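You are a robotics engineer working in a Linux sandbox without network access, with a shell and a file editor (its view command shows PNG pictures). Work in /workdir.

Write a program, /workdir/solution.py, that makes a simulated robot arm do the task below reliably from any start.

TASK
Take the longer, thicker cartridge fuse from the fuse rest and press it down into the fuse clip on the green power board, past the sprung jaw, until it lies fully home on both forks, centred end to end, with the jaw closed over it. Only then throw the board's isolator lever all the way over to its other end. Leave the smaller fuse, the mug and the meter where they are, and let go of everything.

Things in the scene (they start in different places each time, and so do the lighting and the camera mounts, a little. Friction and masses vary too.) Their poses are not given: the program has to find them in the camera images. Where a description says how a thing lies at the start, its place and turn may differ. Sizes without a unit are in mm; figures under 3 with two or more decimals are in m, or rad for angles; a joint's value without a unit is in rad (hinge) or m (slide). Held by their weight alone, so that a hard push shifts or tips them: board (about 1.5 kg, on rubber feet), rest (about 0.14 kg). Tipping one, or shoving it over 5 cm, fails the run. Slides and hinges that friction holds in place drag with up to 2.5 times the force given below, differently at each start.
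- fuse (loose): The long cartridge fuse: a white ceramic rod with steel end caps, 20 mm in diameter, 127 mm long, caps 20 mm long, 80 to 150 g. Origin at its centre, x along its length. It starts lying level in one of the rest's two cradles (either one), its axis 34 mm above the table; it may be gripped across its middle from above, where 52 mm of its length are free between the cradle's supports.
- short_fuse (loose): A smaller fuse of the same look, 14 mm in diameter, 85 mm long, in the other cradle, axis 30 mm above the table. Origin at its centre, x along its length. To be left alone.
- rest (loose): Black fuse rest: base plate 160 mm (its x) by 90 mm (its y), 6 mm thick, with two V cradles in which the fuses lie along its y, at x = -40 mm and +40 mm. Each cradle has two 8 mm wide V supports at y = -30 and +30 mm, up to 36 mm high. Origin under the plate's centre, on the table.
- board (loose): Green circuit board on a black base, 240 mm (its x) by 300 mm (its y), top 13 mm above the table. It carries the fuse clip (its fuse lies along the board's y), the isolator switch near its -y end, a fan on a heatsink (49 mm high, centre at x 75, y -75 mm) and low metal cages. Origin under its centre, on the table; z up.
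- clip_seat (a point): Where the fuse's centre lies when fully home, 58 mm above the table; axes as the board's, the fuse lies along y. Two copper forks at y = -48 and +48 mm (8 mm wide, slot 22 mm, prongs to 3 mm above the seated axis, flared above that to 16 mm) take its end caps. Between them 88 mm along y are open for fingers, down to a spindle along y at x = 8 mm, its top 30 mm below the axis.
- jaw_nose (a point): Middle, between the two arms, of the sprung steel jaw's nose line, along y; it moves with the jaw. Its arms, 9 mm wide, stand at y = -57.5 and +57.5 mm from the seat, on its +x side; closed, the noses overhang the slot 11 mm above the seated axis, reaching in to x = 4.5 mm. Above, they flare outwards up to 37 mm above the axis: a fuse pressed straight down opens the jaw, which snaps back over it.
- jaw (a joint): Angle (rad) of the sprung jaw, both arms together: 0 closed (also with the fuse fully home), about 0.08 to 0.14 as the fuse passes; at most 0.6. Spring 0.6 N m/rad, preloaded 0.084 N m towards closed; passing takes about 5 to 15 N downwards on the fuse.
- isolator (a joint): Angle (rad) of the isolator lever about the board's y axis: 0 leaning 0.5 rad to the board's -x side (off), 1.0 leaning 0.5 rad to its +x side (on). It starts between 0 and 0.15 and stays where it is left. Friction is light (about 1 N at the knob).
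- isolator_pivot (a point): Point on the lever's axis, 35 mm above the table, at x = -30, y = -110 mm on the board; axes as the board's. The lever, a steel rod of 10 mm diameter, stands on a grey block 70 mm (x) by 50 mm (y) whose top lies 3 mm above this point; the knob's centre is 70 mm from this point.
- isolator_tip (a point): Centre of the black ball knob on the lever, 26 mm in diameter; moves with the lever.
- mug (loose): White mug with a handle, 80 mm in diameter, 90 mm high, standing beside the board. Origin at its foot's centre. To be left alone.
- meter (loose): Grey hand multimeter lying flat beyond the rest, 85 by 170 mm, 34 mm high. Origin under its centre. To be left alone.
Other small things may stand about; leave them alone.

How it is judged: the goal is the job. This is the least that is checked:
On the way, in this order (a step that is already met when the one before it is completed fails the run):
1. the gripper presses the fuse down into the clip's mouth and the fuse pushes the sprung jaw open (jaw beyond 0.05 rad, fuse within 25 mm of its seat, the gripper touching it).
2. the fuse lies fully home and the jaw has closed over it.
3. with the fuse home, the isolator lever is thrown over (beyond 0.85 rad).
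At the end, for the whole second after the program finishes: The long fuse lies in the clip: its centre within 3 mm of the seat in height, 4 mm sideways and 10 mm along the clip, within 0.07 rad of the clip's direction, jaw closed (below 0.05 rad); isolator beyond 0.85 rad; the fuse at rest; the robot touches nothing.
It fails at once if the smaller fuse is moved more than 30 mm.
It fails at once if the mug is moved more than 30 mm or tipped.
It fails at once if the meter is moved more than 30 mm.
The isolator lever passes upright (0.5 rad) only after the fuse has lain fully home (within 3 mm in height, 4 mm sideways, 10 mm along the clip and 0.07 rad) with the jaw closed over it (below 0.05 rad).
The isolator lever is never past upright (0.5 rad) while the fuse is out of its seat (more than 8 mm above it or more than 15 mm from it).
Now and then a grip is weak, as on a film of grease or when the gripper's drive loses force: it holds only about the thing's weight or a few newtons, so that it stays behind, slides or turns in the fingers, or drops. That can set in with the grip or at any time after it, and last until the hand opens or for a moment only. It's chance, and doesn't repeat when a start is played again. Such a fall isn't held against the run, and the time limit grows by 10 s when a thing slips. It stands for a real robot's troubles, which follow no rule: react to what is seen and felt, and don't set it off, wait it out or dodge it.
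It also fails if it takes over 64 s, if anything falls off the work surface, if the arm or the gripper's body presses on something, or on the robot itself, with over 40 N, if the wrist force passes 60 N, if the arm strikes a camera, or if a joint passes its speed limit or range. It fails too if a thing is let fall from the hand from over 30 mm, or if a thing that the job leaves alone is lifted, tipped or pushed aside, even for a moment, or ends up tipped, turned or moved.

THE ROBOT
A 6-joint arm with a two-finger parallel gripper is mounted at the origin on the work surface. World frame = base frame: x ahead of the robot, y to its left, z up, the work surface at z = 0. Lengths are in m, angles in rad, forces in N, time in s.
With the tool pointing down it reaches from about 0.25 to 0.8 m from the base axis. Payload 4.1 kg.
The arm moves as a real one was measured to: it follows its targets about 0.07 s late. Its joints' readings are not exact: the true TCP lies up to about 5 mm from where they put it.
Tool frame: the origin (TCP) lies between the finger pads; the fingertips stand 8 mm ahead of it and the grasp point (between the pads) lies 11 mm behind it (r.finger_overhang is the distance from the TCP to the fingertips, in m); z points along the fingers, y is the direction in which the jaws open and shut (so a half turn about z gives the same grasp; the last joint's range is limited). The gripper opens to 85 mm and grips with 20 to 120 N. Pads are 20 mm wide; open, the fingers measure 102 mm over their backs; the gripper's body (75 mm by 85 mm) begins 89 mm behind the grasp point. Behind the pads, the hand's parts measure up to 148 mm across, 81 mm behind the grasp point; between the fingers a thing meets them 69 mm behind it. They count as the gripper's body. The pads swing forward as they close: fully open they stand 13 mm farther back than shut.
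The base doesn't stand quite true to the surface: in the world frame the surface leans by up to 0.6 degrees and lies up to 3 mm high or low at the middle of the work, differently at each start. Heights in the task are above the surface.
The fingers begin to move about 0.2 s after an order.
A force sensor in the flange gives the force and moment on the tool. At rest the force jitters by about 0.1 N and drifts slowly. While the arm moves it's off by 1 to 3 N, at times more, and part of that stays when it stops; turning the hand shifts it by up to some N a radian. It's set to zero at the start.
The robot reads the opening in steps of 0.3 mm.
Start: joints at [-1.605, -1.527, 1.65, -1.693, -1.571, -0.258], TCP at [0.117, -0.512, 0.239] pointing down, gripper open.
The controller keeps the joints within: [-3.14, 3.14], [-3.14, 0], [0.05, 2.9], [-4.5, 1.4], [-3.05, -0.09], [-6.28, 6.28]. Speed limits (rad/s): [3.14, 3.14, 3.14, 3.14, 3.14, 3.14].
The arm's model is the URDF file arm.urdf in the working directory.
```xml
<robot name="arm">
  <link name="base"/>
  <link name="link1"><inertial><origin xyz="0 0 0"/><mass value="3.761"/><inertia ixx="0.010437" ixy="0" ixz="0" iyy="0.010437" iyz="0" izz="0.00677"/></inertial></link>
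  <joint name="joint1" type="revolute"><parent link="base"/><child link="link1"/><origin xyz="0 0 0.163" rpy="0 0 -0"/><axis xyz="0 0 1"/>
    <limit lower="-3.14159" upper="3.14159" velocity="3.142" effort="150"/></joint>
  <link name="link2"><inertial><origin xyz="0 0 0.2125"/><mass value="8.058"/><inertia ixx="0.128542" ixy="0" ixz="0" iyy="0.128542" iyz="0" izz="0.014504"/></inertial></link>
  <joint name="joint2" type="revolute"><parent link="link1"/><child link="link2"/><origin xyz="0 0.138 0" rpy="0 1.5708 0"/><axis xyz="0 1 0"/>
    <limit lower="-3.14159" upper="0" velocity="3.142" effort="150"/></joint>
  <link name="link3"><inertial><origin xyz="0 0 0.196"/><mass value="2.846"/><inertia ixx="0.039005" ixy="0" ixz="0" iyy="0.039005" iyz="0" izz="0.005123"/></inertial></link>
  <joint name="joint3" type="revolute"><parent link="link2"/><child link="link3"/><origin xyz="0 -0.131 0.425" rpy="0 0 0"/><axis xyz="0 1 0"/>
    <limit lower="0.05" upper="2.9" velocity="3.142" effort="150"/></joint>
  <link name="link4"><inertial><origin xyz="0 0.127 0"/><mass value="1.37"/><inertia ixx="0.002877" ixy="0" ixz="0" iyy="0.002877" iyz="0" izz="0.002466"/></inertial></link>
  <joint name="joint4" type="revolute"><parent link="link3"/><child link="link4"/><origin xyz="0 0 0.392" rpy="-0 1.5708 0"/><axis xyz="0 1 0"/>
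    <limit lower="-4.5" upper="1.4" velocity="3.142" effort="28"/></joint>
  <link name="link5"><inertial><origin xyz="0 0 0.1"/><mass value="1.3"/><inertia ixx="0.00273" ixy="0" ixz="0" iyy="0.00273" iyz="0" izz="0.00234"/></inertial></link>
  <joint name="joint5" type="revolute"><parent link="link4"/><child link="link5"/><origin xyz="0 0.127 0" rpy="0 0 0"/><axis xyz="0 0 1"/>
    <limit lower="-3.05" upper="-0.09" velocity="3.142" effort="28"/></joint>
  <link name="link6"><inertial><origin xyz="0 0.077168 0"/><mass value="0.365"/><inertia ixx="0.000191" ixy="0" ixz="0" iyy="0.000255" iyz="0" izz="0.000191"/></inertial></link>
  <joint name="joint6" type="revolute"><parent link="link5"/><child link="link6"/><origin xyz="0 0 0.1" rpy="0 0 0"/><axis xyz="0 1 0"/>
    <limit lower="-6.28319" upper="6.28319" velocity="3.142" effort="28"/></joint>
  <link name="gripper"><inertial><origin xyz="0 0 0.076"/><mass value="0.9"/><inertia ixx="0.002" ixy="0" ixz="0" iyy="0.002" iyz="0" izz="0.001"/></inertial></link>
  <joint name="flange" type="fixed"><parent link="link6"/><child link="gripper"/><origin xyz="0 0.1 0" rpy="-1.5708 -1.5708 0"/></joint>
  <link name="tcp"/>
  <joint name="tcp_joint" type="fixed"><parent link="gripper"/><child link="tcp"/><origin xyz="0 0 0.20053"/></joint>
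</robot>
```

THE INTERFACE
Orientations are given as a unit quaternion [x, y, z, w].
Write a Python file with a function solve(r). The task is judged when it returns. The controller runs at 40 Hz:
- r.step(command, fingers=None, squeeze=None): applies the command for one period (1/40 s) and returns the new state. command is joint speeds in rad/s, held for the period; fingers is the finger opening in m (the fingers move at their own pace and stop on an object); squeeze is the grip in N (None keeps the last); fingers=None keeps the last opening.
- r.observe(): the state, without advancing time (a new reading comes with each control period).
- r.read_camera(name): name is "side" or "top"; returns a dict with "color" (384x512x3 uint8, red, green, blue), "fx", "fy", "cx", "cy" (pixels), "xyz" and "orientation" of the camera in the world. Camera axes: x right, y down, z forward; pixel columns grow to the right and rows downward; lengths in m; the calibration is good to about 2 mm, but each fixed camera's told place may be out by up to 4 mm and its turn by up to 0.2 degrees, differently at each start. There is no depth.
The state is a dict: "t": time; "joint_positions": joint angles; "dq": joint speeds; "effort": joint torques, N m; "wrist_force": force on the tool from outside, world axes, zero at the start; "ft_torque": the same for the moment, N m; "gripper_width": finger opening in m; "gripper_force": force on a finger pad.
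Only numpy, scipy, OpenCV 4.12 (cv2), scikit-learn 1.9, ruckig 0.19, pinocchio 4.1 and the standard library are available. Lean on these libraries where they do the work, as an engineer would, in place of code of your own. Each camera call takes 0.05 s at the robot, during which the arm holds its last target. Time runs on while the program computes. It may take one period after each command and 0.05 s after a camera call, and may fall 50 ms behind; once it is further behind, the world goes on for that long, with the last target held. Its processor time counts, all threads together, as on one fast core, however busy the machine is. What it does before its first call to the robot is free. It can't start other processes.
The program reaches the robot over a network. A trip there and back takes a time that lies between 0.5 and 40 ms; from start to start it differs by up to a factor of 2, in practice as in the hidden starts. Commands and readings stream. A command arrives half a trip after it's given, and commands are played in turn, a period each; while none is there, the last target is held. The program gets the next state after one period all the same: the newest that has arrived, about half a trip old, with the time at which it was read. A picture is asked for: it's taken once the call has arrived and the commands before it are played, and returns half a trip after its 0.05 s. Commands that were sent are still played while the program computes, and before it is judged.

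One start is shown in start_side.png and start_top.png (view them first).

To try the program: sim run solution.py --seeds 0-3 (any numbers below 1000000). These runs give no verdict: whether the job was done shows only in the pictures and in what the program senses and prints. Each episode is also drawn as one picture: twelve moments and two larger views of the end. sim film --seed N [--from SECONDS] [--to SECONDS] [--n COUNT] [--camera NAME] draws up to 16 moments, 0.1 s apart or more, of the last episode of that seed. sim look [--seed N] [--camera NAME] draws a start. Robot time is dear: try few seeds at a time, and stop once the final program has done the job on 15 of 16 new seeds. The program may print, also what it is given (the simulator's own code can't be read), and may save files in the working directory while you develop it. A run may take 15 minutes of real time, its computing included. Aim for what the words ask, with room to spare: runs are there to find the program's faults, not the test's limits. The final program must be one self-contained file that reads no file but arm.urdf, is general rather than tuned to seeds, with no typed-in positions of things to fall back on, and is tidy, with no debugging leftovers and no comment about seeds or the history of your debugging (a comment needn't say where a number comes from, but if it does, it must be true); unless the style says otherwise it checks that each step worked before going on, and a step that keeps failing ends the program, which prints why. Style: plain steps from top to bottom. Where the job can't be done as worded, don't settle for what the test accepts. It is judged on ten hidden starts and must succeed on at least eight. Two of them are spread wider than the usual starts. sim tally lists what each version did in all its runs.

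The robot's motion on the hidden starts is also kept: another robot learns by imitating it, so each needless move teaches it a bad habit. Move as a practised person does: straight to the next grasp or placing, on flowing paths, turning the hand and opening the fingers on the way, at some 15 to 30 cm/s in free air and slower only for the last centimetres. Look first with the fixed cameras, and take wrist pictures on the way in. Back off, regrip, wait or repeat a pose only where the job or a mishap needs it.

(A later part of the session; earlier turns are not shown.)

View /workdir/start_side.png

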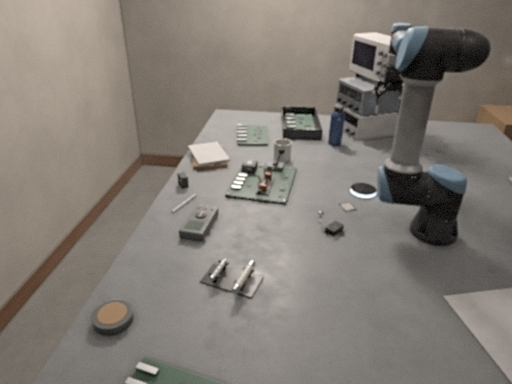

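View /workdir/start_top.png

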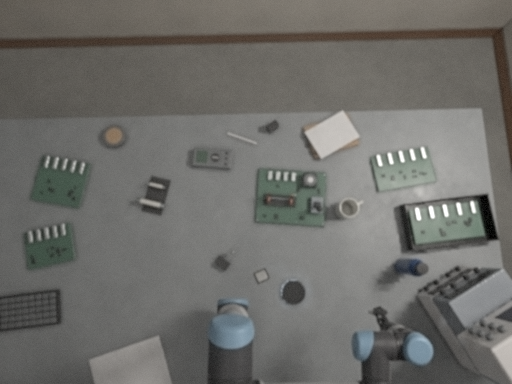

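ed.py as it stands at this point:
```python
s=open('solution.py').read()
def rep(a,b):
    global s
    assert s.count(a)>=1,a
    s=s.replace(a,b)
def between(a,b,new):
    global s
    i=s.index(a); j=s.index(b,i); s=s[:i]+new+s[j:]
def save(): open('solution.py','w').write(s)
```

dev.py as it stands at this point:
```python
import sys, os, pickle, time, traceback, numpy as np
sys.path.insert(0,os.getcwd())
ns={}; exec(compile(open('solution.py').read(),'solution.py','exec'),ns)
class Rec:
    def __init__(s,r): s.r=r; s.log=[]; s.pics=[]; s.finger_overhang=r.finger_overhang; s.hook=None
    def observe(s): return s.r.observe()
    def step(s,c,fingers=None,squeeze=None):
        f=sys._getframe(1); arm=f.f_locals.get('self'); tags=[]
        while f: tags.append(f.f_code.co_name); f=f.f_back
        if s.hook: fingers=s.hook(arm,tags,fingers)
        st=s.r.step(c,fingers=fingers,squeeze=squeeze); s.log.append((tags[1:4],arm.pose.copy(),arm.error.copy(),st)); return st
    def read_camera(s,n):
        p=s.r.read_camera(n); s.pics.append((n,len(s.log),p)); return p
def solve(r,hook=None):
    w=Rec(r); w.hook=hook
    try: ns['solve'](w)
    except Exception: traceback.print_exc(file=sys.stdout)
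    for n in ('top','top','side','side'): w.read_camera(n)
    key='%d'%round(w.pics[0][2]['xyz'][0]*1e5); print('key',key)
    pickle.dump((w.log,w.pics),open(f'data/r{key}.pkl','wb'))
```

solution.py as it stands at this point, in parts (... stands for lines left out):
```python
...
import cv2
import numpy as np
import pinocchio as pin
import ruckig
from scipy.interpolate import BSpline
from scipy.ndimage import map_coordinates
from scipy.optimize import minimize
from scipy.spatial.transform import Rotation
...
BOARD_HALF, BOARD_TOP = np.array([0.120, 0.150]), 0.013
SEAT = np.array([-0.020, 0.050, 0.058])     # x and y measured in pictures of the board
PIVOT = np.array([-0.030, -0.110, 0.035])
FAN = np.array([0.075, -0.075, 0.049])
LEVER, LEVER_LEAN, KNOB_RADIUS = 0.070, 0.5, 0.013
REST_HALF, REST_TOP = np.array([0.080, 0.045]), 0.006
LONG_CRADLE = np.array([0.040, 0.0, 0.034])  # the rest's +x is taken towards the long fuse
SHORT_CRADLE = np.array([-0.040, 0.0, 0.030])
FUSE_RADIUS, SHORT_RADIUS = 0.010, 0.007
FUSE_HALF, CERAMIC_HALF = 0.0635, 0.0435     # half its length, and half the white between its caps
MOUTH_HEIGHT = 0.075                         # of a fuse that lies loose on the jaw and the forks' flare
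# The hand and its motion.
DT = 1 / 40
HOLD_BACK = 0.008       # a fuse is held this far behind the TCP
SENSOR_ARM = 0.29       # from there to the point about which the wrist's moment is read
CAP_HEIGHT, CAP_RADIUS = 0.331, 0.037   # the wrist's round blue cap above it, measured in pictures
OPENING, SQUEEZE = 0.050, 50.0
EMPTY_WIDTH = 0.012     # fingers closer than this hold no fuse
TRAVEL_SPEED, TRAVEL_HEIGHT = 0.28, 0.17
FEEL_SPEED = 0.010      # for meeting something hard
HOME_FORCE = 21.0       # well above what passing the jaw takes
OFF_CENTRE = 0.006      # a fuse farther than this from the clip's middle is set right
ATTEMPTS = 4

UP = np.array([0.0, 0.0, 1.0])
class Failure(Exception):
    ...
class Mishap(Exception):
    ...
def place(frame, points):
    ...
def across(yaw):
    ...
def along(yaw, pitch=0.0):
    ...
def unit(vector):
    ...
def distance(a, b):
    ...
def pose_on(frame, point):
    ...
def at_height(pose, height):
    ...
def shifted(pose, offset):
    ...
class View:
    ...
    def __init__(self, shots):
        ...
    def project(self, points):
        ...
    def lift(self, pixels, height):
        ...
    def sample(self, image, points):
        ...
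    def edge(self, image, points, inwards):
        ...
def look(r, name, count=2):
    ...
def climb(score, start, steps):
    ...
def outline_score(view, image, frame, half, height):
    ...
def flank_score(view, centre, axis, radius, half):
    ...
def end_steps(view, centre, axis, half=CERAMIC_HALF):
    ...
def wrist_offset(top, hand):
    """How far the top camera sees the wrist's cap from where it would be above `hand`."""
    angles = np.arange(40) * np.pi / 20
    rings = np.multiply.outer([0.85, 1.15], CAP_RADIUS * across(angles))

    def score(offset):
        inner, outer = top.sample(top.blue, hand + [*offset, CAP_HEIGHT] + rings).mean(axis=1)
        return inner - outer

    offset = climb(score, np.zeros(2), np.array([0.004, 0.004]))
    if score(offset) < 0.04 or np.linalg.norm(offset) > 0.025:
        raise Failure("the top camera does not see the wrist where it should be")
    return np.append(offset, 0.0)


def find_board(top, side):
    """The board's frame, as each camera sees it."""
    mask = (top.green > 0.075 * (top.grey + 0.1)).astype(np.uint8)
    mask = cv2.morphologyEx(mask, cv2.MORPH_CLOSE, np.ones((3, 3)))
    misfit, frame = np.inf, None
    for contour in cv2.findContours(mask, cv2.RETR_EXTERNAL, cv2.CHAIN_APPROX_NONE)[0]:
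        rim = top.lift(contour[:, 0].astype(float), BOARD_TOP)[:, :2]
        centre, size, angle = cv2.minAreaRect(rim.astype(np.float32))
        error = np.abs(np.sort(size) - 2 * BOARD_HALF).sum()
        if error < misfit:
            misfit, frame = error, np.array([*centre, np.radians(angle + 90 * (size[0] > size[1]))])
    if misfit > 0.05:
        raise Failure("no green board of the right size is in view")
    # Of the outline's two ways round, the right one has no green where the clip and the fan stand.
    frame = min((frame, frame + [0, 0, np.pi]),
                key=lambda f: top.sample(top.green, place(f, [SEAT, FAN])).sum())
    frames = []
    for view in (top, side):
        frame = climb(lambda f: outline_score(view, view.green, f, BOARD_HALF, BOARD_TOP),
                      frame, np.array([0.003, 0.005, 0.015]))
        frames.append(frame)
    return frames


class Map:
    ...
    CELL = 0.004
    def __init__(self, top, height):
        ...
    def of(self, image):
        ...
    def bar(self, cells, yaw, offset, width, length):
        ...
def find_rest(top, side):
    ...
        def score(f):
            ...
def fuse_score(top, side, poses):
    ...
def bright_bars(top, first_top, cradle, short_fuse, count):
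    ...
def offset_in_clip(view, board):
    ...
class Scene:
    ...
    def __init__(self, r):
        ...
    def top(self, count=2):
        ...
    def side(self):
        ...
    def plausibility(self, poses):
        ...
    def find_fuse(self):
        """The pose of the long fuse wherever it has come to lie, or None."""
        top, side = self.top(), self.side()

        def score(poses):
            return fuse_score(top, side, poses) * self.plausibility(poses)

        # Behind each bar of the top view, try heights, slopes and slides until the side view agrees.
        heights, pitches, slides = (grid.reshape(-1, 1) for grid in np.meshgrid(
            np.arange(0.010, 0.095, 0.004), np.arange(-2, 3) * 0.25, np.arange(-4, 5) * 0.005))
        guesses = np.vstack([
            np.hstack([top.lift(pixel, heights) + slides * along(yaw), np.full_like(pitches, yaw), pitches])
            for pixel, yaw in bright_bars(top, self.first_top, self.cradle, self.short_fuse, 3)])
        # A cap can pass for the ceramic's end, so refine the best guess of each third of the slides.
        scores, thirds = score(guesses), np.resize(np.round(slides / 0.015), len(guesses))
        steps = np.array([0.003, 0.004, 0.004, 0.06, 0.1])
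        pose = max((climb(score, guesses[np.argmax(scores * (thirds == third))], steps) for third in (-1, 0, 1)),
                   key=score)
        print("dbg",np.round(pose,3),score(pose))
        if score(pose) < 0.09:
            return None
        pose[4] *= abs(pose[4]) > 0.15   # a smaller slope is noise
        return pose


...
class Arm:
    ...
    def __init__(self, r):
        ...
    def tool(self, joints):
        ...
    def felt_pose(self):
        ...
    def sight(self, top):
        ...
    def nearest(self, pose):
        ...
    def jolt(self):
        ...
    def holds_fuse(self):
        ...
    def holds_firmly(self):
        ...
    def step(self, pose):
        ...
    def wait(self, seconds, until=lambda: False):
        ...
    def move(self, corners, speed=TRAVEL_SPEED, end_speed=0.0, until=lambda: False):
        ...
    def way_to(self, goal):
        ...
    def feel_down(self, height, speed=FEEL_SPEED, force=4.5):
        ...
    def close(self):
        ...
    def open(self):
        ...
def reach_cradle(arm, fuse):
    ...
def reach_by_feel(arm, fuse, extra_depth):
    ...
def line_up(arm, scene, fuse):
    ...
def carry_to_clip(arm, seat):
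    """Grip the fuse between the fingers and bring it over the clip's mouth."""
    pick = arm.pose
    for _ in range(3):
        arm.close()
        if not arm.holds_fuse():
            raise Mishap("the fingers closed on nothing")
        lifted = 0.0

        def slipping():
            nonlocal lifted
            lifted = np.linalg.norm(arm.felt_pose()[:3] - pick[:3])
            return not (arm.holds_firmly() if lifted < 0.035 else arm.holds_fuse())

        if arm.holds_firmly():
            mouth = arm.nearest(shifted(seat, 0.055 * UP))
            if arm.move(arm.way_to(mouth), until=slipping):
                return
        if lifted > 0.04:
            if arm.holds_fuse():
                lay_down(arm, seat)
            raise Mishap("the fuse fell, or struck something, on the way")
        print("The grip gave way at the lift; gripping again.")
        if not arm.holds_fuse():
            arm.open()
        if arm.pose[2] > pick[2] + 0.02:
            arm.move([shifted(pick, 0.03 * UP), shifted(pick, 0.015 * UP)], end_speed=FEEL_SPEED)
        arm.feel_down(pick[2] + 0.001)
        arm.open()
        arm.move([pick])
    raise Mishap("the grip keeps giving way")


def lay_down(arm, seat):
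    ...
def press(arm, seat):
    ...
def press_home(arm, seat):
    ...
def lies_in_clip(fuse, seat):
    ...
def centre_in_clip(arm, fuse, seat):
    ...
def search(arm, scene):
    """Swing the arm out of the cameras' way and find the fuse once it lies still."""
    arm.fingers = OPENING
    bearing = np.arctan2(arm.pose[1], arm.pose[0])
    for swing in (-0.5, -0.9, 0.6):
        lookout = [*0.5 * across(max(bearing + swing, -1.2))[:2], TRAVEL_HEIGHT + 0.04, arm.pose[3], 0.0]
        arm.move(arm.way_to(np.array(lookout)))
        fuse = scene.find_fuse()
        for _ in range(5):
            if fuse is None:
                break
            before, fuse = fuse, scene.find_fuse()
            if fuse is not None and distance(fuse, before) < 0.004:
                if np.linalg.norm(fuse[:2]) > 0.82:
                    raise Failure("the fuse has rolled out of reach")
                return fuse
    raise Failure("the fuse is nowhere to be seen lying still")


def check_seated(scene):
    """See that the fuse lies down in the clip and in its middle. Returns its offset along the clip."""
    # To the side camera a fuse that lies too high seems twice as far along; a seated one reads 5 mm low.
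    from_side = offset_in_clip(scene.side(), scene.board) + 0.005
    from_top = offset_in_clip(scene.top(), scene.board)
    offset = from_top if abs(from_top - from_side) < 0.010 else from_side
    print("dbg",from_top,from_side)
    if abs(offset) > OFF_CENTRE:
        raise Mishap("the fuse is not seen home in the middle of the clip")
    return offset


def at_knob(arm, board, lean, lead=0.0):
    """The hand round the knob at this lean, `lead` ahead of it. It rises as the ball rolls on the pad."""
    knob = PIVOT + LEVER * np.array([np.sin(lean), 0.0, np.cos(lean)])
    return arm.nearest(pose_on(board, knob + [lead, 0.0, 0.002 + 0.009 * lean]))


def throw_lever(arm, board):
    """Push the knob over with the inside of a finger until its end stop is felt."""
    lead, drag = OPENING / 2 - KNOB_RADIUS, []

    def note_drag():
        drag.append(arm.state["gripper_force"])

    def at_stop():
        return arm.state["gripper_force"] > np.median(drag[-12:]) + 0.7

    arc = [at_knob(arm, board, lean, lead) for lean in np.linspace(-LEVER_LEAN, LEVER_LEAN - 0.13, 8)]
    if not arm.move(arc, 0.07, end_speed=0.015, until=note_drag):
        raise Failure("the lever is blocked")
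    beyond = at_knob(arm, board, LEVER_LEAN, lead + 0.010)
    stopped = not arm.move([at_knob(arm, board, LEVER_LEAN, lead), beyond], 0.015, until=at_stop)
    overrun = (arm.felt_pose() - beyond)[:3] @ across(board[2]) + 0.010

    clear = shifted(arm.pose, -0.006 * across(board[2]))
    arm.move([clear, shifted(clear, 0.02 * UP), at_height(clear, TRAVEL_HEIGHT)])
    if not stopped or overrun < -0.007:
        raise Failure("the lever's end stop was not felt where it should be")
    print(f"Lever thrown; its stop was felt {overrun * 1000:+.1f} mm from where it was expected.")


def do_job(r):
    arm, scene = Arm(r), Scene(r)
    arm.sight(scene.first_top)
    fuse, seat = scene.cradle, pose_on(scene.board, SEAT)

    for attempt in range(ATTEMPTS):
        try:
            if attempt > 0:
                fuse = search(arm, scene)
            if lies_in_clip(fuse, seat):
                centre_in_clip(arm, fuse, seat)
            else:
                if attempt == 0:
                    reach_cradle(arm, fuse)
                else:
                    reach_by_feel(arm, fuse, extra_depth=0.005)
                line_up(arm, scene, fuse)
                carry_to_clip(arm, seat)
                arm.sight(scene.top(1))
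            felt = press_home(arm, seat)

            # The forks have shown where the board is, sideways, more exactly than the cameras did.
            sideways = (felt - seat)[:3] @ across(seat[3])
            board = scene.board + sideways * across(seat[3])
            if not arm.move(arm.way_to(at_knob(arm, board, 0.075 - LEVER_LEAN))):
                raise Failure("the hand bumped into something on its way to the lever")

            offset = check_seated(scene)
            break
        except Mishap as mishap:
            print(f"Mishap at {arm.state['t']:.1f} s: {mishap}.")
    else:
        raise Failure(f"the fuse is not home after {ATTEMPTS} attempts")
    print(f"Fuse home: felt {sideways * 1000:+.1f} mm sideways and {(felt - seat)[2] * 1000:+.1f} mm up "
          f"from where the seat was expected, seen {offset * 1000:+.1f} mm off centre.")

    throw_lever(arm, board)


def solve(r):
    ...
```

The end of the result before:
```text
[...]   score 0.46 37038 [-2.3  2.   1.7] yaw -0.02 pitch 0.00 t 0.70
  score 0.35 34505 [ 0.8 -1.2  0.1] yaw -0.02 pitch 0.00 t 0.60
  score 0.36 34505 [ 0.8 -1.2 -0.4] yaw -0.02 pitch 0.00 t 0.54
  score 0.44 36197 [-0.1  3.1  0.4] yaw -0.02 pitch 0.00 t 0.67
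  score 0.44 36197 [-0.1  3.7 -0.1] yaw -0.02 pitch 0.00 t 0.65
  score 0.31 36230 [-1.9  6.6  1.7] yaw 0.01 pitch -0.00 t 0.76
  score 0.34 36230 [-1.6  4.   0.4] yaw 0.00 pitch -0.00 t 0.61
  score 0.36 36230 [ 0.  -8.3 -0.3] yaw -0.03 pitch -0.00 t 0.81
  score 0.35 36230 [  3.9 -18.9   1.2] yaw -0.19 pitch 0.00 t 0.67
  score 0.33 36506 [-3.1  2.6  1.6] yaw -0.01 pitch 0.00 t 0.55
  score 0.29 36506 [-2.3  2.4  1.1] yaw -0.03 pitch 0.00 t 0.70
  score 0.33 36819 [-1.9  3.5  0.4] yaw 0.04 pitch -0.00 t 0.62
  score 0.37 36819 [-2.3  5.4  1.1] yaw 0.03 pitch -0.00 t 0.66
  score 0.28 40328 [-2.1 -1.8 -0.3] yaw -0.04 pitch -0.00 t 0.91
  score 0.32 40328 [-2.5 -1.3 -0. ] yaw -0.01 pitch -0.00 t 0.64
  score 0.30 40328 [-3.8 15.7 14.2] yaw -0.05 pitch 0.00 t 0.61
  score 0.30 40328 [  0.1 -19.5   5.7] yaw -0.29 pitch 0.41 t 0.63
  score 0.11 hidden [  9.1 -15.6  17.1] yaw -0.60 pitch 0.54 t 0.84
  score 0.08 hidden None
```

```bash
cd /workdir; python - <<'E'
from ed import *
rep('        print("dbg",np.round(pose,3),score(pose))\n','')
rep("score(pose) < 0.09","score(pose) < 0.14")
between("def check_seated","def at_knob",'''def seen_offset(scene):
    """How far the pressed fuse lies from the clip's middle, once it is seen to be down in the clip."""
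    # To the side camera a seated fuse seems 3.5 mm farther off, and one that lies too high much farther.
    from_side = offset_in_clip(scene.side(), scene.board) + 0.0035
    from_top = offset_in_clip(scene.top(), scene.board)
    if abs(from_top) < 0.014 and abs(from_top - from_side) < 0.009:
        return from_top
    if abs(from_side) < OFF_CENTRE:   # the wrist or a glint hides an end from the top camera
        return from_side
    raise Mishap("the fuse is not seen home in the clip")


''')
between("def do_job","def solve",'''def reach_lever(arm, board):
    """Bring the open fingers down on either side of the knob, without touching it."""
    if not arm.move(arm.way_to(at_knob(arm, board, 0.075 - LEVER_LEAN))):
        raise Failure("the hand bumped into something on its way to the lever")


def do_job(r):
    # 1. Find the board and the long fuse, and line the arm up with the top camera.
    arm, scene = Arm(r), Scene(r)
    arm.sight(scene.first_top)
    fuse, seat = scene.cradle, pose_on(scene.board, SEAT)

    for attempt in range(ATTEMPTS):
        try:
            # 2. Take the fuse and bring it to the clip. Only after a mishap is it anywhere but on the rest.
            if fuse is None:
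                fuse = search(arm, scene)
            if lies_in_clip(fuse, seat):
                centre_in_clip(arm, fuse, seat)
            else:
                if attempt == 0:
                    reach_cradle(arm, fuse)
                else:
                    reach_by_feel(arm, fuse, extra_depth=0.005)
                line_up(arm, scene, fuse)
                carry_to_clip(arm, seat)
                arm.sight(scene.top(1))

            # 3. Press it home. The forks then show the board's sideways place better than the cameras do.
            felt = press_home(arm, seat)
            board = scene.board + (felt - seat)[:3] @ across(seat[3]) * across(seat[3])

            # 4. Go on to the lever, and from there see that the fuse is home and centred.
            reach_lever(arm, board)
            offset = seen_offset(scene)
            if abs(offset) < OFF_CENTRE:
                break
            print(f"The fuse lies {offset * 1000:+.0f} mm off centre.")
            fuse = shifted(seat, offset * along(seat[3]))
        except Mishap as mishap:
            print(f"Mishap: {mishap}.")
            fuse = None
    else:
        raise Failure(f"the fuse is not home after {ATTEMPTS} attempts")
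    print(f"The fuse is home, {offset * 1000:+.1f} mm off centre.")

    # 5. Only now throw the lever, and leave.
    throw_lever(arm, board)


''')
rep('''    if score(offset) < 0.04 or np.linalg.norm(offset) > 0.025:
        raise Failure("the top camera does not see the wrist where it should be")
''','''    if score(offset) < 0.04 or np.linalg.norm(offset) > 0.025:
        print("The wrist's cap is not in view; going on without this correction.")
        return np.zeros(3)
''')
between("    mask = (top.green > 0.075","    if misfit > 0.05",'''    misfit, frame = np.inf, None
    for level in (0.05, 0.075, 0.10):
        mask = (top.green > level * (top.grey + 0.1)).astype(np.uint8)
        mask = cv2.morphologyEx(mask, cv2.MORPH_CLOSE, np.ones((3, 3)))
        for contour in cv2.findContours(mask, cv2.RETR_EXTERNAL, cv2.CHAIN_APPROX_NONE)[0]:
            rim = top.lift(contour[:, 0].astype(float), BOARD_TOP)[:, :2]
            centre, size, angle = cv2.minAreaRect(rim.astype(np.float32))
            error = np.abs(np.sort(size) - 2 * BOARD_HALF).sum()
            if error < misfit and np.linalg.norm(centre) < REACH:
                misfit, frame = error, np.array([*centre, np.radians(angle + 90 * (size[0] > size[1]))])
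''')
rep("TRAVEL_SPEED, TRAVEL_HEIGHT = 0.28, 0.17","REACH, TRAVEL_HEIGHT, TRAVEL_SPEED = 0.83, 0.17, 0.28")
rep("np.linalg.norm(fuse[:2]) > 0.82","np.linalg.norm(fuse[:2]) > REACH")
rep("np.median(drag[-12:]) + 0.7","1.4 * np.median(drag[-12:]) + 0.5")
between("        if arm.pose[2] > pick[2] + 0.02:","        arm.open()\n        arm.move([pick])",'''        if arm.pose[2] > pick[2] + 0.025:
            arm.move([shifted(pick, 0.03 * UP), shifted(pick, 0.02 * UP)], end_speed=0.015)
        arm.feel_down(pick[2] + 0.001, speed=0.015)
''')
rep('print(f"Lever thrown; its stop','print(f"The lever is thrown; its stop')
save()
E
cat solution.py; awk 'length>112' solution.py
```

```bash
cd /workdir; sim run dev.py --seeds 100-107
```

```text
"""Put the long fuse into the clip on the power board, then throw the isolator lever."""
import cv2
import numpy as np
import pinocchio as pin
import ruckig
from scipy.interpolate import BSpline
from scipy.ndimage import map_coordinates
from scipy.optimize import minimize
from scipy.spatial.transform import Rotation

# Shapes of the things, in m, each in its own frame.
BOARD_HALF, BOARD_TOP = np.array([0.120, 0.150]), 0.013
SEAT = np.array([-0.020, 0.050, 0.058])     # x and y measured in pictures of the board
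PIVOT = np.array([-0.030, -0.110, 0.035])
FAN = np.array([0.075, -0.075, 0.049])
LEVER, LEVER_LEAN, KNOB_RADIUS = 0.070, 0.5, 0.013
REST_HALF, REST_TOP = np.array([0.080, 0.045]), 0.006
LONG_CRADLE = np.array([0.040, 0.0, 0.034])  # the rest's +x is taken towards the long fuse
SHORT_CRADLE = np.array([-0.040, 0.0, 0.030])
FUSE_RADIUS, SHORT_RADIUS = 0.010, 0.007
FUSE_HALF, CERAMIC_HALF = 0.0635, 0.0435     # half its length, and half the white between its caps
MOUTH_HEIGHT = 0.075                         # of a fuse that lies loose on the jaw and the forks' flare

# The hand and its motion.
DT = 1 / 40
HOLD_BACK = 0.008       # a fuse is held this far behind the TCP
SENSOR_ARM = 0.29       # from there to the point about which the wrist's moment is read
CAP_HEIGHT, CAP_RADIUS = 0.331, 0.037   # the wrist's round blue cap above it, measured in pictures
OPENING, SQUEEZE = 0.050, 50.0
EMPTY_WIDTH = 0.012     # fingers closer than this hold no fuse
REACH, TRAVEL_HEIGHT, TRAVEL_SPEED = 0.83, 0.17, 0.28
FEEL_SPEED = 0.010      # for meeting something hard
HOME_FORCE = 21.0       # well above what passing the jaw takes
OFF_CENTRE = 0.006      # a fuse farther than this from the clip's middle is set right
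ATTEMPTS = 4

UP = np.array([0.0, 0.0, 1.0])


class Failure(Exception):
    """The job cannot go on; the message says why."""


class Mishap(Exception):
    """The fuse is not where it should be, and has to be looked for."""


def place(frame, points):
    """World positions of points given in a frame (x, y, yaw) that lies on the table."""
    c, s = np.cos(frame[2]), np.sin(frame[2])
    return np.asarray(points) @ np.array([[c, s, 0], [-s, c, 0], [0, 0, 1]]) + [frame[0], frame[1], 0]


def across(yaw):
    """The x axis of a frame with this yaw: across a fuse, and the way the fingers open."""
    return np.stack([np.cos(yaw), np.sin(yaw), np.zeros_like(yaw)], axis=-1)


def along(yaw, pitch=0.0):
    """The y axis of a frame with this yaw, raised by pitch: along a fuse."""
    return np.stack([-np.sin(yaw) * np.cos(pitch), np.cos(yaw) * np.cos(pitch), np.sin(pitch)], axis=-1)


def unit(vector):
    return vector / np.linalg.norm(vector, axis=-1, keepdims=True)


def distance(a, b):
    """The distance over the table between points or poses."""
    return np.linalg.norm(a[..., :2] - b[..., :2], axis=-1)


def pose_on(frame, point):
    """The pose (x, y, z, yaw, pitch) of a fuse or of the hand at a point of a frame, square to it."""
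    return np.array([*place(frame, point), frame[2], 0.0])


def at_height(pose, height):
    return np.array([*pose[:2], height, *pose[3:]])


def shifted(pose, offset):
    return pose + [*offset, 0.0, 0.0]


# ---------------------------------------------------------------- seeing

class View:
    """The mean of a few pictures from one camera, balanced on the grey table."""

    def __init__(self, shots):
        shot = shots[0]
        self.focal = np.array([shot["fx"], shot["fy"]])
        self.centre = np.array([shot["cx"], shot["cy"]])
        self.position = np.array(shot["xyz"], float)
        self.rotation = Rotation.from_quat(shot["orientation"]).as_matrix()
        colour = np.mean([s["color"] for s in shots], axis=0, dtype=np.float32)
        colour /= np.median(colour[130:330:3, 130:380:3], axis=(0, 1))
        red, green, blue = cv2.split(cv2.GaussianBlur(colour, (0, 0), 0.6))
        self.grey = (red + green + blue) / 3
        self.green = green - (red + blue) / 2
        self.blue = blue - red

    def project(self, points):
        local = (points - self.position) @ self.rotation
        return local[..., :2] / local[..., 2:] * self.focal + self.centre

    def lift(self, pixels, height):
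        """Where the rays through these pixels reach a height."""
        rays = np.insert((pixels - self.centre) / self.focal, 2, 1.0, axis=-1) @ self.rotation.T
        return self.position + rays * (height - self.position[2]) / rays[..., 2:]

    def sample(self, image, points):
        pixels = self.project(points)
        return map_coordinates(image, [pixels[..., 1], pixels[..., 0]], order=1, mode="nearest")

    def edge(self, image, points, inwards):
        """The step in the image at each point, going the way of `inwards`."""
        pixels = self.project(points)
        normal = unit(self.project(points + 0.001 * inwards) - pixels)
        pairs = np.stack([pixels + 0.8 * normal, pixels - 0.8 * normal])
        inner, outer = map_coordinates(image, [pairs[..., 1], pairs[..., 0]], order=1, mode="nearest")
        return inner - outer


def look(r, name, count=2):
    return View([r.read_camera(name) for _ in range(count)])


def climb(score, start, steps):
    """The parameters near `start` with the best score; `steps` gives their scales."""
    simplex = np.vstack([np.zeros(len(steps)), np.eye(len(steps))])
    found = minimize(lambda x: -score(start + x * steps), simplex[0], method="Nelder-Mead",
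                     options={"initial_simplex": simplex, "xatol": 0.04, "fatol": 1.0})
    return start + found.x * steps


def outline_score(view, image, frame, half, height):
    """How well a level rectangle's outline follows a step up into it."""
    t = np.linspace(-0.9, 0.9, 30)[:, None]
    normals = np.array([[1, 0, 0], [-1, 0, 0], [0, 1, 0], [0, -1, 0]], float)[:, None]
    points = (normals + t * np.cross(UP, normals)) * np.append(half, 0) + height * UP
    return view.edge(image, place(frame, points), place([0, 0, frame[2]], -normals)).mean()


def flank_score(view, centre, axis, radius, half):
    """How well the two flanks of a white rod stand out. Takes one rod or many."""
    centre, axis = centre[..., None, None, :], axis[..., None, None, :]
    sides = unit(np.cross(axis, view.position - centre)) * np.array([-1, 1])[:, None, None]
    points = centre + np.arange(-half, half + 0.001, 0.005)[:, None] * axis + radius * sides
    return view.edge(view.grey, points, -sides).mean(axis=(-2, -1))


def end_steps(view, centre, axis, half=CERAMIC_HALF):
    """The two drops in brightness, going outwards along the long fuse, `half` from its centre.

    Takes one fuse or many. The darkest of three lines along it counts, so that thin glints do not.
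    """
    centre, axis = centre[..., None, None, :], axis[..., None, None, :]
    side = unit(np.cross(axis, view.position - centre))
    angles = np.array([-0.6, 0.0, 0.6])[:, None]
    lines = FUSE_RADIUS * (np.cos(angles) * np.cross(side, axis) + np.sin(angles) * side)
    stations = np.outer([-1, 1], half + np.array([-0.007, -0.003, 0.003, 0.007])).reshape(8, 1, 1)
    white = view.sample(view.grey, centre + stations * axis + lines).min(axis=-1)
    return white.reshape(*white.shape[:-1], 2, 4) @ [0.5, 0.5, -0.5, -0.5]


def wrist_offset(top, hand):
    """How far the top camera sees the wrist's cap from where it would be above `hand`."""
    angles = np.arange(40) * np.pi / 20
    rings = np.multiply.outer([0.85, 1.15], CAP_RADIUS * across(angles))

    def score(offset):
        inner, outer = top.sample(top.blue, hand + [*offset, CAP_HEIGHT] + rings).mean(axis=1)
        return inner - outer

    offset = climb(score, np.zeros(2), np.array([0.004, 0.004]))
    if score(offset) < 0.04 or np.linalg.norm(offset) > 0.025:
        print("The wrist's cap is not in view; going on without this correction.")
        return np.zeros(3)
    return np.append(offset, 0.0)


def find_board(top, side):
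    """The board's frame, as each camera sees it."""
    misfit, frame = np.inf, None
    for level in (0.05, 0.075, 0.10):
        mask = (top.green > level * (top.grey + 0.1)).astype(np.uint8)
        mask = cv2.morphologyEx(mask, cv2.MORPH_CLOSE, np.ones((3, 3)))
        for contour in cv2.findContours(mask, cv2.RETR_EXTERNAL, cv2.CHAIN_APPROX_NONE)[0]:
            rim = top.lift(contour[:, 0].astype(float), BOARD_TOP)[:, :2]
            centre, size, angle = cv2.minAreaRect(rim.astype(np.float32))
            error = np.abs(np.sort(size) - 2 * BOARD_HALF).sum()
            if error < misfit and np.linalg.norm(centre) < REACH:
                misfit, frame = error, np.array([*centre, np.radians(angle + 90 * (size[0] > size[1]))])
    if misfit > 0.05:
        raise Failure("no green board of the right size is in view")
    # Of the outline's two ways round, the right one has no green where the clip and the fan stand.
    frame = min((frame, frame + [0, 0, np.pi]),
                key=lambda f: top.sample(top.green, place(f, [SEAT, FAN])).sum())
    frames = []
    for view in (top, side):
        frame = climb(lambda f: outline_score(view, view.green, f, BOARD_HALF, BOARD_TOP),
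                      frame, np.array([0.003, 0.005, 0.015]))
        frames.append(frame)
    return frames


class Map:
    """The table within the arm's reach, on a grid, for matching patterns in the top view."""
    CELL = 0.004

    def __init__(self, top, height):
        x, y = np.meshgrid(np.arange(0.1, 0.92, self.CELL), np.arange(-0.6, 0.7, self.CELL))
        self.points = np.dstack([x, y, np.full_like(x, height)])
        self.pixels = top.project(self.points).astype(np.float32)

    def of(self, image):
        return cv2.remap(image, self.pixels, None, cv2.INTER_LINEAR)

    def bar(self, cells, yaw, offset, width, length):
        """A square pattern, 2 * cells + 1 wide, of a bar along `yaw` that lies `offset` off its middle."""
        y, x = np.mgrid[-cells:cells + 1, -cells:cells + 1] * self.CELL
        u, v = x * np.cos(yaw) + y * np.sin(yaw), y * np.cos(yaw) - x * np.sin(yaw)
        inside = np.minimum(width / 2 - np.abs(u - offset), length / 2 - np.abs(v))
        return np.clip(inside / self.CELL + 0.5, 0, 1).astype(np.float32)


def find_rest(top, side):
    """The rest's frame, as the top camera sees it, and how far the long fuse lies off its middle."""
    table, cells = Map(top, 0.02), 24
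    grey = table.of(top.grey)
    best, frame = 0.0, None
    for yaw in np.arange(48) * np.pi / 24:
        plate = table.bar(cells, yaw, 0.0, *2 * REST_HALF)
        fuses = (table.bar(cells, yaw, LONG_CRADLE[0], 2 * FUSE_RADIUS, 0.11)
                 + table.bar(cells, yaw, SHORT_CRADLE[0], 2 * SHORT_RADIUS, 0.07))
        pattern = cv2.GaussianBlur(1.2 * fuses - plate * (1 - fuses), (0, 0), 1)
        _, match, _, (col, row) = cv2.minMaxLoc(cv2.matchTemplate(grey, pattern, cv2.TM_CCOEFF_NORMED))
        if match > best:
            best, frame = match, np.append(table.points[row + cells, col + cells, :2], yaw)
    if best < 0.6:
        raise Failure("the rest with its two fuses is not in view")

    frames, shifts, ends = [], np.arange(-0.018, 0.018, 0.0005), 0.0
    for view in (top, side):
        dark = -view.grey

        def score(f):
            return (2 * outline_score(view, dark, f, REST_HALF, REST_TOP / 2)
                    + flank_score(view, place(f, LONG_CRADLE), along(f[2]), FUSE_RADIUS, 0.035)
                    + flank_score(view, place(f, SHORT_CRADLE), along(f[2]), SHORT_RADIUS, 0.020))

        frame = climb(score, frame, np.array([0.003, 0.005, 0.03]))
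        frames.append(frame)
        # Lit from above, the fuse seems to lie a little higher than it does.
        centres = place(frame, LONG_CRADLE + 0.0015 * UP) + np.outer(shifts, along(frame[2]))
        ends = ends + end_steps(view, centres, along(frame[2])).mean(axis=-1)
    return frames[0], shifts[np.argmax(ends)]


def fuse_score(top, side, poses):
    """How much the views look like the long fuse at each pose: flanks and both ends must show."""
    centre, axis = poses[..., :3], along(poses[..., 3], poses[..., 4])
    raised = centre + 0.003 * UP   # lit from above, the fuse seems this much higher to the side camera
    # From above, a glinting cap can be as white as the ceramic, so that the end shows beyond it.
    top_ends = sum(np.maximum(end_steps(top, centre, axis, half), 0.0) for half in (CERAMIC_HALF, FUSE_HALF))
    ends = np.concatenate([top_ends, end_steps(side, raised, axis)], axis=-1)
    flanks = np.stack([flank_score(view, middle + third * axis, axis, FUSE_RADIUS, 0.010)
                       for view, middle in ((top, centre), (side, raised))
                       for third in (-0.027, 0.0, 0.027)], axis=-1)
    ends, flanks = (np.log(np.maximum(cues, 0.02)).mean(axis=-1) for cues in (ends, flanks))
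    return np.exp(0.6 * ends + 0.4 * flanks)


def bright_bars(top, first_top, cradle, short_fuse, count):
    """Pixel and yaw of the bars in the top view that are most like the long fuse."""
    table, cells = Map(top, 0.02), 11
    grey = table.of(top.grey)
    # The fuse was not there at first, unless it is back near its cradle.
    change = grey - table.of(first_top.grey) * (distance(table.points, cradle) > 0.055)
    images = [np.pad(image, cells, mode="edge") for image in (grey, change)]
    yaws, bars = np.arange(16) * np.pi / 16, []
    for yaw in yaws:
        core, left, right = (table.bar(cells, yaw, u, 0.010, 0.080) for u in (0.0, -0.019, 0.019))
        bars.append(np.min([cv2.matchTemplate(image, (core - flank) / core.sum(), cv2.TM_CCORR)
                            for image in images for flank in (left, right)], axis=0))
    strength = np.max(bars, axis=0) * (distance(table.points, short_fuse) > 0.045)
    direction = np.argmax(bars, axis=0)
    for _ in range(count):
        row, col = np.unravel_index(np.argmax(strength), strength.shape)
        cv2.circle(strength, (int(col), int(row)), 9, -1.0, -1)
        yield table.pixels[row, col], yaws[direction[row, col]]


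def offset_in_clip(view, board):
    """How far along the clip the fuse seems from its seat; infinite if it does not show there."""
    board = climb(lambda f: outline_score(view, view.green, f, BOARD_HALF, BOARD_TOP),
                  board, np.array([0.002, 0.003, 0.01]))
    shifts, axis = np.arange(-0.045, 0.045, 0.0005), along(board[2])
    ends = end_steps(view, place(board, SEAT) + np.outer(shifts, axis), axis).mean(axis=-1)
    return shifts[np.argmax(ends)] if ends.max() > 0.08 else np.inf


class Scene:
    """Where the things are. Places are kept as the top camera sees them."""

    def __init__(self, r):
        self.r = r
        self.first_top, side = look(r, "top"), look(r, "side")
        boards = find_board(self.first_top, side)
        rest, shift = find_rest(self.first_top, side)
        self.board = boards[0]
        self.cradle = pose_on(rest, LONG_CRADLE + [0, shift, 0])
        self.short_fuse = place(rest, SHORT_CRADLE)
        self.side_error = np.append((boards[0] - boards[1])[:2], 0.0)
< truncated lines 317-417 >
...cp,
                                                pin.LOCAL_WORLD_ALIGNED)
            tool = self.tool(joints)
            twist = np.append(pose[:3] - self.error + HOLD_BACK * z_axis - tool.translation,
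                              pin.log3(rotation @ tool.rotation.T))
            joints += np.linalg.solve(jacobian, twist)
        if np.any(joints < self.model.lowerPositionLimit) or np.any(joints > self.model.upperPositionLimit):
            raise Failure("the hand's goal is out of reach")
        speeds = (joints - self.joints) / DT
        speeds /= max(1.0, np.abs(speeds).max() / 2.0)
        self.joints += speeds * DT
        self.speed = np.linalg.norm(pose[:3] - self.pose[:3]) / DT
        self.pose = pose
        self.usual_force += 0.08 * self.jolt()
        self.state = self.r.step(speeds, fingers=self.fingers, squeeze=SQUEEZE)

    def wait(self, seconds, until=lambda: False):
        for _ in range(round(seconds / DT)):
            self.step(self.pose)
            if until():
                return True
        return False

    def move(self, corners, speed=TRAVEL_SPEED, end_speed=0.0, until=lambda: False):
        """Follow a smooth curve that rounds the corners and ends at the last one.

        Brakes as soon as `until` is true or the hand bumps into something, and then returns False.
        """
        corners = np.array([self.pose, *corners])
        degree = min(3, len(corners) - 1)
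        knots = np.pad(np.linspace(0, 1, len(corners) - degree + 1), degree, mode="edge")
        curve = BSpline(knots, corners, degree)(np.linspace(0, 1, 400))
        steps = np.linalg.norm(np.diff(curve, axis=0) * [1, 1, 1, 0.15, 0.3], axis=1)
        length = np.append(0.0, np.cumsum(steps))

        timer, plan, now = ruckig.Ruckig(1, DT), ruckig.InputParameter(1), ruckig.OutputParameter(1)
        plan.current_velocity, plan.max_velocity = [self.speed], [speed]
        plan.target_position, plan.target_velocity = [length[-1]], [end_speed]
        plan.max_acceleration, plan.min_acceleration, plan.max_jerk = [0.7], [-0.45], [6.0]
        result, unhindered = ruckig.Result.Working, True
        while result == ruckig.Result.Working:
            result = timer.update(plan, now)
            now.pass_to_input(plan)
            self.step(np.array([np.interp(now.new_position[0], length, c) for c in curve.T]))
            if unhindered and (until() or np.linalg.norm(self.jolt()) > 15.0):
                unhindered = False
                plan.control_interface, plan.target_velocity = ruckig.ControlInterface.Velocity, [0.0]
                plan.min_acceleration, plan.max_jerk = [-3.0], [100.0]
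        self.speed = end_speed if unhindered else 0.0
        return unhindered

    def way_to(self, goal):
        """Corners of a way up, over everything on the table, and straight down to the goal."""
        start, corners = self.pose, []
        if start[2] < TRAVEL_HEIGHT:
            corners = [at_height(start, (start[2] + TRAVEL_HEIGHT) / 2), at_height(start, TRAVEL_HEIGHT)]
        if distance(goal, start) > 0.55:
            middle = at_height((start + goal) / 2, TRAVEL_HEIGHT + 0.04)
            middle[:2] *= max(1.0, 0.5 / np.linalg.norm(middle[:2]))   # keep clear of the base
            corners.append(middle)
        if goal[2] < TRAVEL_HEIGHT:
            corners += [at_height(goal, TRAVEL_HEIGHT), at_height(goal, (goal[2] + TRAVEL_HEIGHT) / 2)]
        return corners + [goal]

    def feel_down(self, height, speed=FEEL_SPEED, force=4.5):
        """Sink slowly to a height. Returns whether the hand met something on the way."""
        zero, met = self.usual_force[2], False
        while self.pose[2] > height and not met:
            self.step(shifted(self.pose, -speed * DT * UP))
            met = self.state["wrist_force"][2] - zero > force
        if met:
            self.step(at_height(self.pose, self.felt_pose()[2] + 0.001))
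        self.speed = 0.0
        return met

    def close(self):
        self.fingers = 0.0
        self.wait(0.8, until=self.holds_firmly)
        self.wait(0.075)

    def open(self):
        self.fingers = OPENING
        if not self.wait(1.0, until=lambda: self.state["gripper_width"] > 0.036):
            raise Failure("the fingers do not open")


# ---------------------------------------------------------------- the steps of the job

def reach_cradle(arm, fuse):
    """Bring the open fingers down round the fuse on the rest."""
    if not arm.move(arm.way_to(arm.nearest(fuse))):
        raise Mishap("the hand bumped into something on its way to the fuse")


def reach_by_feel(arm, fuse, extra_depth):
    """Bring the open fingers down round a fuse that may lie on something."""
    above = arm.nearest(shifted(fuse, 0.025 * UP))
    if not arm.move(arm.way_to(above), end_speed=FEEL_SPEED):
        raise Mishap("the hand bumped into something on its way to the fuse")
    if arm.feel_down(fuse[2] - extra_depth):
        arm.move([shifted(arm.pose, 0.004 * UP)])   # the pads swing forward as they close


def line_up(arm, scene, fuse):
    """Start closing the fingers, and meanwhile centre them on the fuse so as not to shove it."""
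    if fuse[4] == 0.0:
        arm.sight(scene.top(1))
        arm.fingers = 0.0
        arm.move([np.array([*fuse[:2], *arm.pose[2:]])])


def carry_to_clip(arm, seat):
    """Grip the fuse between the fingers and bring it over the clip's mouth."""
    pick = arm.pose
    for _ in range(3):
        arm.close()
        if not arm.holds_fuse():
            raise Mishap("the fingers closed on nothing")
        lifted = 0.0

        def slipping():
            nonlocal lifted
            lifted = np.linalg.norm(arm.felt_pose()[:3] - pick[:3])
            return not (arm.holds_firmly() if lifted < 0.035 else arm.holds_fuse())

        if arm.holds_firmly():
            mouth = arm.nearest(shifted(seat, 0.055 * UP))
            if arm.move(arm.way_to(mouth), until=slipping):
                return
        if lifted > 0.04:
            if arm.holds_fuse():
                lay_down(arm, seat)
            raise Mishap("the fuse fell, or struck something, on the way")
        print("The grip gave way at the lift; gripping again.")
        if not arm.holds_fuse():
            arm.open()
        if arm.pose[2] > pick[2] + 0.025:
            arm.move([shifted(pick, 0.03 * UP), shifted(pick, 0.02 * UP)], end_speed=0.015)
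        arm.feel_down(pick[2] + 0.001, speed=0.015)
        arm.open()
        arm.move([pick])
    raise Mishap("the grip keeps giving way")


def lay_down(arm, seat):
    """Lay a fuse that sits badly in the hand on the free part of the board, beside the clip."""
    spot = at_height(shifted(seat, -0.065 * across(seat[3])), 0.10)
    arm.move(arm.way_to(arm.nearest(spot)), end_speed=0.02)
    arm.feel_down(BOARD_TOP + FUSE_RADIUS, speed=0.02, force=12.0)
    arm.open()


def press(arm, seat):
    """Line up and press down, giving way sideways to the forks. Returns whether a hard stop was met."""
    force_zero, moment_zero = np.array(arm.state["wrist_force"]), np.array(arm.state["ft_torque"])
    misalignment = at_height(seat - arm.pose, 0.0)[:3] * (arm.pose[2] > seat[2] + 0.04)
    speed, touched = 0.0, False
    for _ in range(round(7.0 / DT)):
        if arm.pose[2] < seat[2] - 0.010 or not arm.holds_fuse():
            break
        load = arm.state["wrist_force"][2] - force_zero[2]
        if load > HOME_FORCE:
            return True
        # The moment gives the sideways force far more cleanly than the force reading does.
        sideways = -(arm.state["ft_torque"] - moment_zero) @ along(seat[3]) / SENSOR_ARM
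        touched = touched or load > 4.0 or abs(sideways) > 1.2
        wanted = 0.02 if touched or arm.pose[2] < seat[2] + 0.028 else 0.05
        speed += np.clip(wanted - speed, -0.4 * DT, 0.4 * DT)
        give = 0.003 * (sideways - np.clip(sideways, -4.0, 1.0))   # the jaw's own push is resisted
        velocity = (np.clip(give, -0.02, 0.02) * across(seat[3]) + 8.0 * misalignment
                    - speed * np.clip(1.25 - load / HOME_FORCE, 0.25, 1.0) * UP)
        misalignment *= 1 - 8.0 * DT
        arm.step(shifted(arm.pose, velocity * DT))
    return False


def press_home(arm, seat):
    """Press the held fuse past the jaw onto the forks and let go. Returns where the hand found them."""
    for _ in range(3):
        stopped = press(arm, seat)
        felt, arm.speed = arm.felt_pose(), 0.0
        if not arm.holds_fuse():
            raise Mishap("the fuse left the fingers at the clip")
        if stopped and felt[2] > seat[2] + 0.024:
            lay_down(arm, seat)
            raise Mishap("the fuse jammed above the clip")
        arm.open()
        if stopped:
            return felt
        print("The fuse slid up in the fingers; gripping it again in the clip's mouth.")
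        arm.move([at_height(arm.pose, seat[2] + 0.011)])
        arm.close()
    raise Mishap("the fuse does not go home")


def lies_in_clip(fuse, seat):
    offset = fuse[:3] - seat[:3]
    return (abs(offset @ across(seat[3])) < 0.010 and abs(offset @ along(seat[3])) < 0.025
            and abs(offset[2] - 0.008) < 0.02 and abs(np.sin(fuse[3] - seat[3])) < 0.15)


def centre_in_clip(arm, fuse, seat):
    """Grip a fuse that lies in the clip or in its mouth, and slide it to the middle."""
    offset = (fuse - seat)[:3] @ along(seat[3]) * along(seat[3])
    reach_by_feel(arm, at_height(shifted(seat, offset), max(fuse[2], seat[2])), 0.0)
    arm.close()
    arm.move([shifted(arm.pose, -offset)], 0.03)


def search(arm, scene):
    """Swing the arm out of the cameras' way and find the fuse once it lies still."""
    arm.fingers = OPENING
    bearing = np.arctan2(arm.pose[1], arm.pose[0])
    for swing in (-0.5, -0.9, 0.6):
        lookout = [*0.5 * across(max(bearing + swing, -1.2))[:2], TRAVEL_HEIGHT + 0.04, arm.pose[3], 0.0]
        arm.move(arm.way_to(np.array(lookout)))
        fuse = scene.find_fuse()
        for _ in range(5):
            if fuse is None:
                break
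            before, fuse = fuse, scene.find_fuse()
            if fuse is not None and distance(fuse, before) < 0.004:
                if np.linalg.norm(fuse[:2]) > REACH:
                    raise Failure("the fuse has rolled out of reach")
                return fuse
    raise Failure("the fuse is nowhere to be seen lying still")


def seen_offset(scene):
    """How far the pressed fuse lies from the clip's middle, once it is seen to be down in the clip."""
    # To the side camera a seated fuse seems 3.5 mm farther off, and one that lies too high much farther.
    from_side = offset_in_clip(scene.side(), scene.board) + 0.0035
    from_top = offset_in_clip(scene.top(), scene.board)
    if abs(from_top) < 0.014 and abs(from_top - from_side) < 0.009:
        return from_top
    if abs(from_side) < OFF_CENTRE:   # the wrist or a glint hides an end from the top camera
        return from_side
    raise Mishap("the fuse is not seen home in the clip")


def at_knob(arm, board, lean, lead=0.0):
    """The hand round the knob at this lean, `lead` ahead of it. It rises as the ball rolls on the pad."""
    knob = PIVOT + LEVER * np.array([np.sin(lean), 0.0, np.cos(lean)])
    return arm.nearest(pose_on(board, knob + [lead, 0.0, 0.002 + 0.009 * lean]))


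def throw_lever(arm, board):
    """Push the knob over with the inside of a finger until its end stop is felt."""
    lead, drag = OPENING / 2 - KNOB_RADIUS, []

    def note_drag():
        drag.append(arm.state["gripper_force"])

    def at_stop():
        return arm.state["gripper_force"] > 1.4 * np.median(drag[-12:]) + 0.5

    arc = [at_knob(arm, board, lean, lead) for lean in np.linspace(-LEVER_LEAN, LEVER_LEAN - 0.13, 8)]
    if not arm.move(arc, 0.07, end_speed=0.015, until=note_drag):
        raise Failure("the lever is blocked")
    beyond = at_knob(arm, board, LEVER_LEAN, lead + 0.010)
    stopped = not arm.move([at_knob(arm, board, LEVER_LEAN, lead), beyond], 0.015, until=at_stop)
    overrun = (arm.felt_pose() - beyond)[:3] @ across(board[2]) + 0.010

    clear = shifted(arm.pose, -0.006 * across(board[2]))
    arm.move([clear, shifted(clear, 0.02 * UP), at_height(clear, TRAVEL_HEIGHT)])
    if not stopped or overrun < -0.007:
        raise Failure("the lever's end stop was not felt where it should be")
    print(f"The lever is thrown; its stop was felt {overrun * 1000:+.1f} mm from where it was expected.")


def reach_lever(arm, board):
    """Bring the open fingers down on either side of the knob, without touching it."""
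    if not arm.move(arm.way_to(at_knob(arm, board, 0.075 - LEVER_LEAN))):
        raise Failure("the hand bumped into something on its way to the lever")


def do_job(r):
    # 1. Find the board and the long fuse, and line the arm up with the top camera.
    arm, scene = Arm(r), Scene(r)
    arm.sight(scene.first_top)
    fuse, seat = scene.cradle, pose_on(scene.board, SEAT)

    for attempt in range(ATTEMPTS):
        try:
            # 2. Take the fuse and bring it to the clip. Only after a mishap is it anywhere but on the rest.
            if fuse is None:
                fuse = search(arm, scene)
            if lies_in_clip(fuse, seat):
                centre_in_clip(arm, fuse, seat)
            else:
                if attempt == 0:
                    reach_cradle(arm, fuse)
                else:
                    reach_by_feel(arm, fuse, extra_depth=0.005)
                line_up(arm, scene, fuse)
                carry_to_clip(arm, seat)
                arm.sight(scene.top(1))

            # 3. Press it home. The forks then show the board's sideways place better than the cameras do.
            felt = press_home(arm, seat)
            board = scene.board + (felt - seat)[:3] @ across(seat[3]) * across(seat[3])

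            # 4. Go on to the lever, and from there see that the fuse is home and centred.
            reach_lever(arm, board)
            offset = seen_offset(scene)
            if abs(offset) < OFF_CENTRE:
                break
            print(f"The fuse lies {offset * 1000:+.0f} mm off centre.")
            fuse = shifted(seat, offset * along(seat[3]))
        except Mishap as mishap:
            print(f"Mishap: {mishap}.")
            fuse = None
    else:
        raise Failure(f"the fuse is not home after {ATTEMPTS} attempts")
    print(f"The fuse is home, {offset * 1000:+.1f} mm off centre.")

    # 5. Only now throw the lever, and leave.
    throw_lever(arm, board)


def solve(r):
    cv2.setNumThreads(1)
    try:
        do_job(r)
    except Failure as failure:
        print(f"Stopped: {failure}.")
        local = (poses[..., :2] - self.board[:2]) @ np.array([across(self.board[2]), along(self.board[2])]).T[:2]
                   np.where(distance(local, SEAT) < 0.035, np.clip(poses[..., 2], SEAT[2], MOUTH_HEIGHT), np.inf)]
        pose = max((climb(score, guesses[np.argmax(scores * (thirds == third))], steps) for third in (-1, 0, 1)),
```

```text
seed 100: ran (15.66 s)
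  peaks (forces smoothed over 0.04 s; joint_speed as a share of its limit): {'wrist_N': 26.12, 'joint_speed': 0.22}
  printed:
    The fuse is home, +1.0 mm off centre.
    The lever is thrown; its stop was felt -0.4 mm from where it was expected.
    key 38965
seed 101: ran (15.52 s, 0.06 s of it while the program computed)
  peaks (forces smoothed over 0.04 s; joint_speed as a share of its limit): {'wrist_N': 21.68, 'joint_speed': 0.25}
  printed:
    The fuse is home, -1.0 mm off centre.
    The lever is thrown; its stop was felt -1.8 mm from where it was expected.
    key 35519
seed 102: ran (15.38 s, 0.07 s of it while the program computed)
  peaks (forces smoothed over 0.04 s; joint_speed as a share of its limit): {'wrist_N': 23.64, 'joint_speed': 0.23}
  printed:
    The fuse is home, +1.0 mm off centre.
    The lever is thrown; its stop was felt +0.3 mm from where it was expected.
    key 36263
seed 103: ran (15.48 s, 0.05 s of it while the program computed)
  peaks (forces smoothed over 0.04 s; joint_speed as a share of its limit): {'wrist_N': 28.35, 'joint_speed': 0.25}
  printed:
    The fuse is home, +2.5 mm off centre.
    The lever is thrown; its stop was felt -1.5 mm from where it was expected.
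    key 36810
seed 104: ran (15.54 s)
  peaks (forces smoothed over 0.04 s; joint_speed as a share of its limit): {'wrist_N': 21.5, 'joint_speed': 0.23}
  printed:
    The fuse is home, +1.0 mm off centre.
    The lever is thrown; its stop was felt +0.6 mm from where it was expected.
    key 39548
seed 105: ran (15.25 s, 0.12 s of it while the program computed)
  peaks (forces smoothed over 0.04 s; joint_speed as a share of its limit): {'wrist_N': 22.3, 'joint_speed': 0.23}
  printed:
    The fuse is home, -2.0 mm off centre.
    The lever is thrown; its stop was felt +1.7 mm from where it was expected.
    key 36630
seed 106: ran (16.16 s, 0.28 s of it while the program computed)
  peaks (forces smoothed over 0.04 s; joint_speed as a share of its limit): {'wrist_N': 25.92, 'joint_speed': 0.26}
  printed:
    The fuse is home, +1.0 mm off centre.
    The lever is thrown; its stop was felt +0.0 mm from where it was expected.
    key 35203
seed 107: ran (21.16 s, 0.53 s of it while the program computed)
  peaks (forces smoothed over 0.04 s; joint_speed as a share of its limit): {'wrist_N': 37.57, 'joint_speed': 0.23}
  printed:
    Mishap: the fuse is not seen home in the clip.
    Stopped: the hand bumped into something on its way to the lever.
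    key 36316
seed 100 drawn, picture: /workdir/pics/film_28_100.png
seed 101 drawn, picture: /workdir/pics/film_28_101.png
seed 102 drawn, picture: /workdir/pics/film_28_102.png
seed 103 drawn, picture: /workdir/pics/film_28_103.png
seed 104 drawn, picture: /workdir/pics/film_28_104.png
seed 105 drawn, picture: /workdir/pics/film_28_105.png
seed 106 drawn, picture: /workdir/pics/film_28_106.png
seed 107 drawn, picture: /workdir/pics/film_28_107.png
8 run
```

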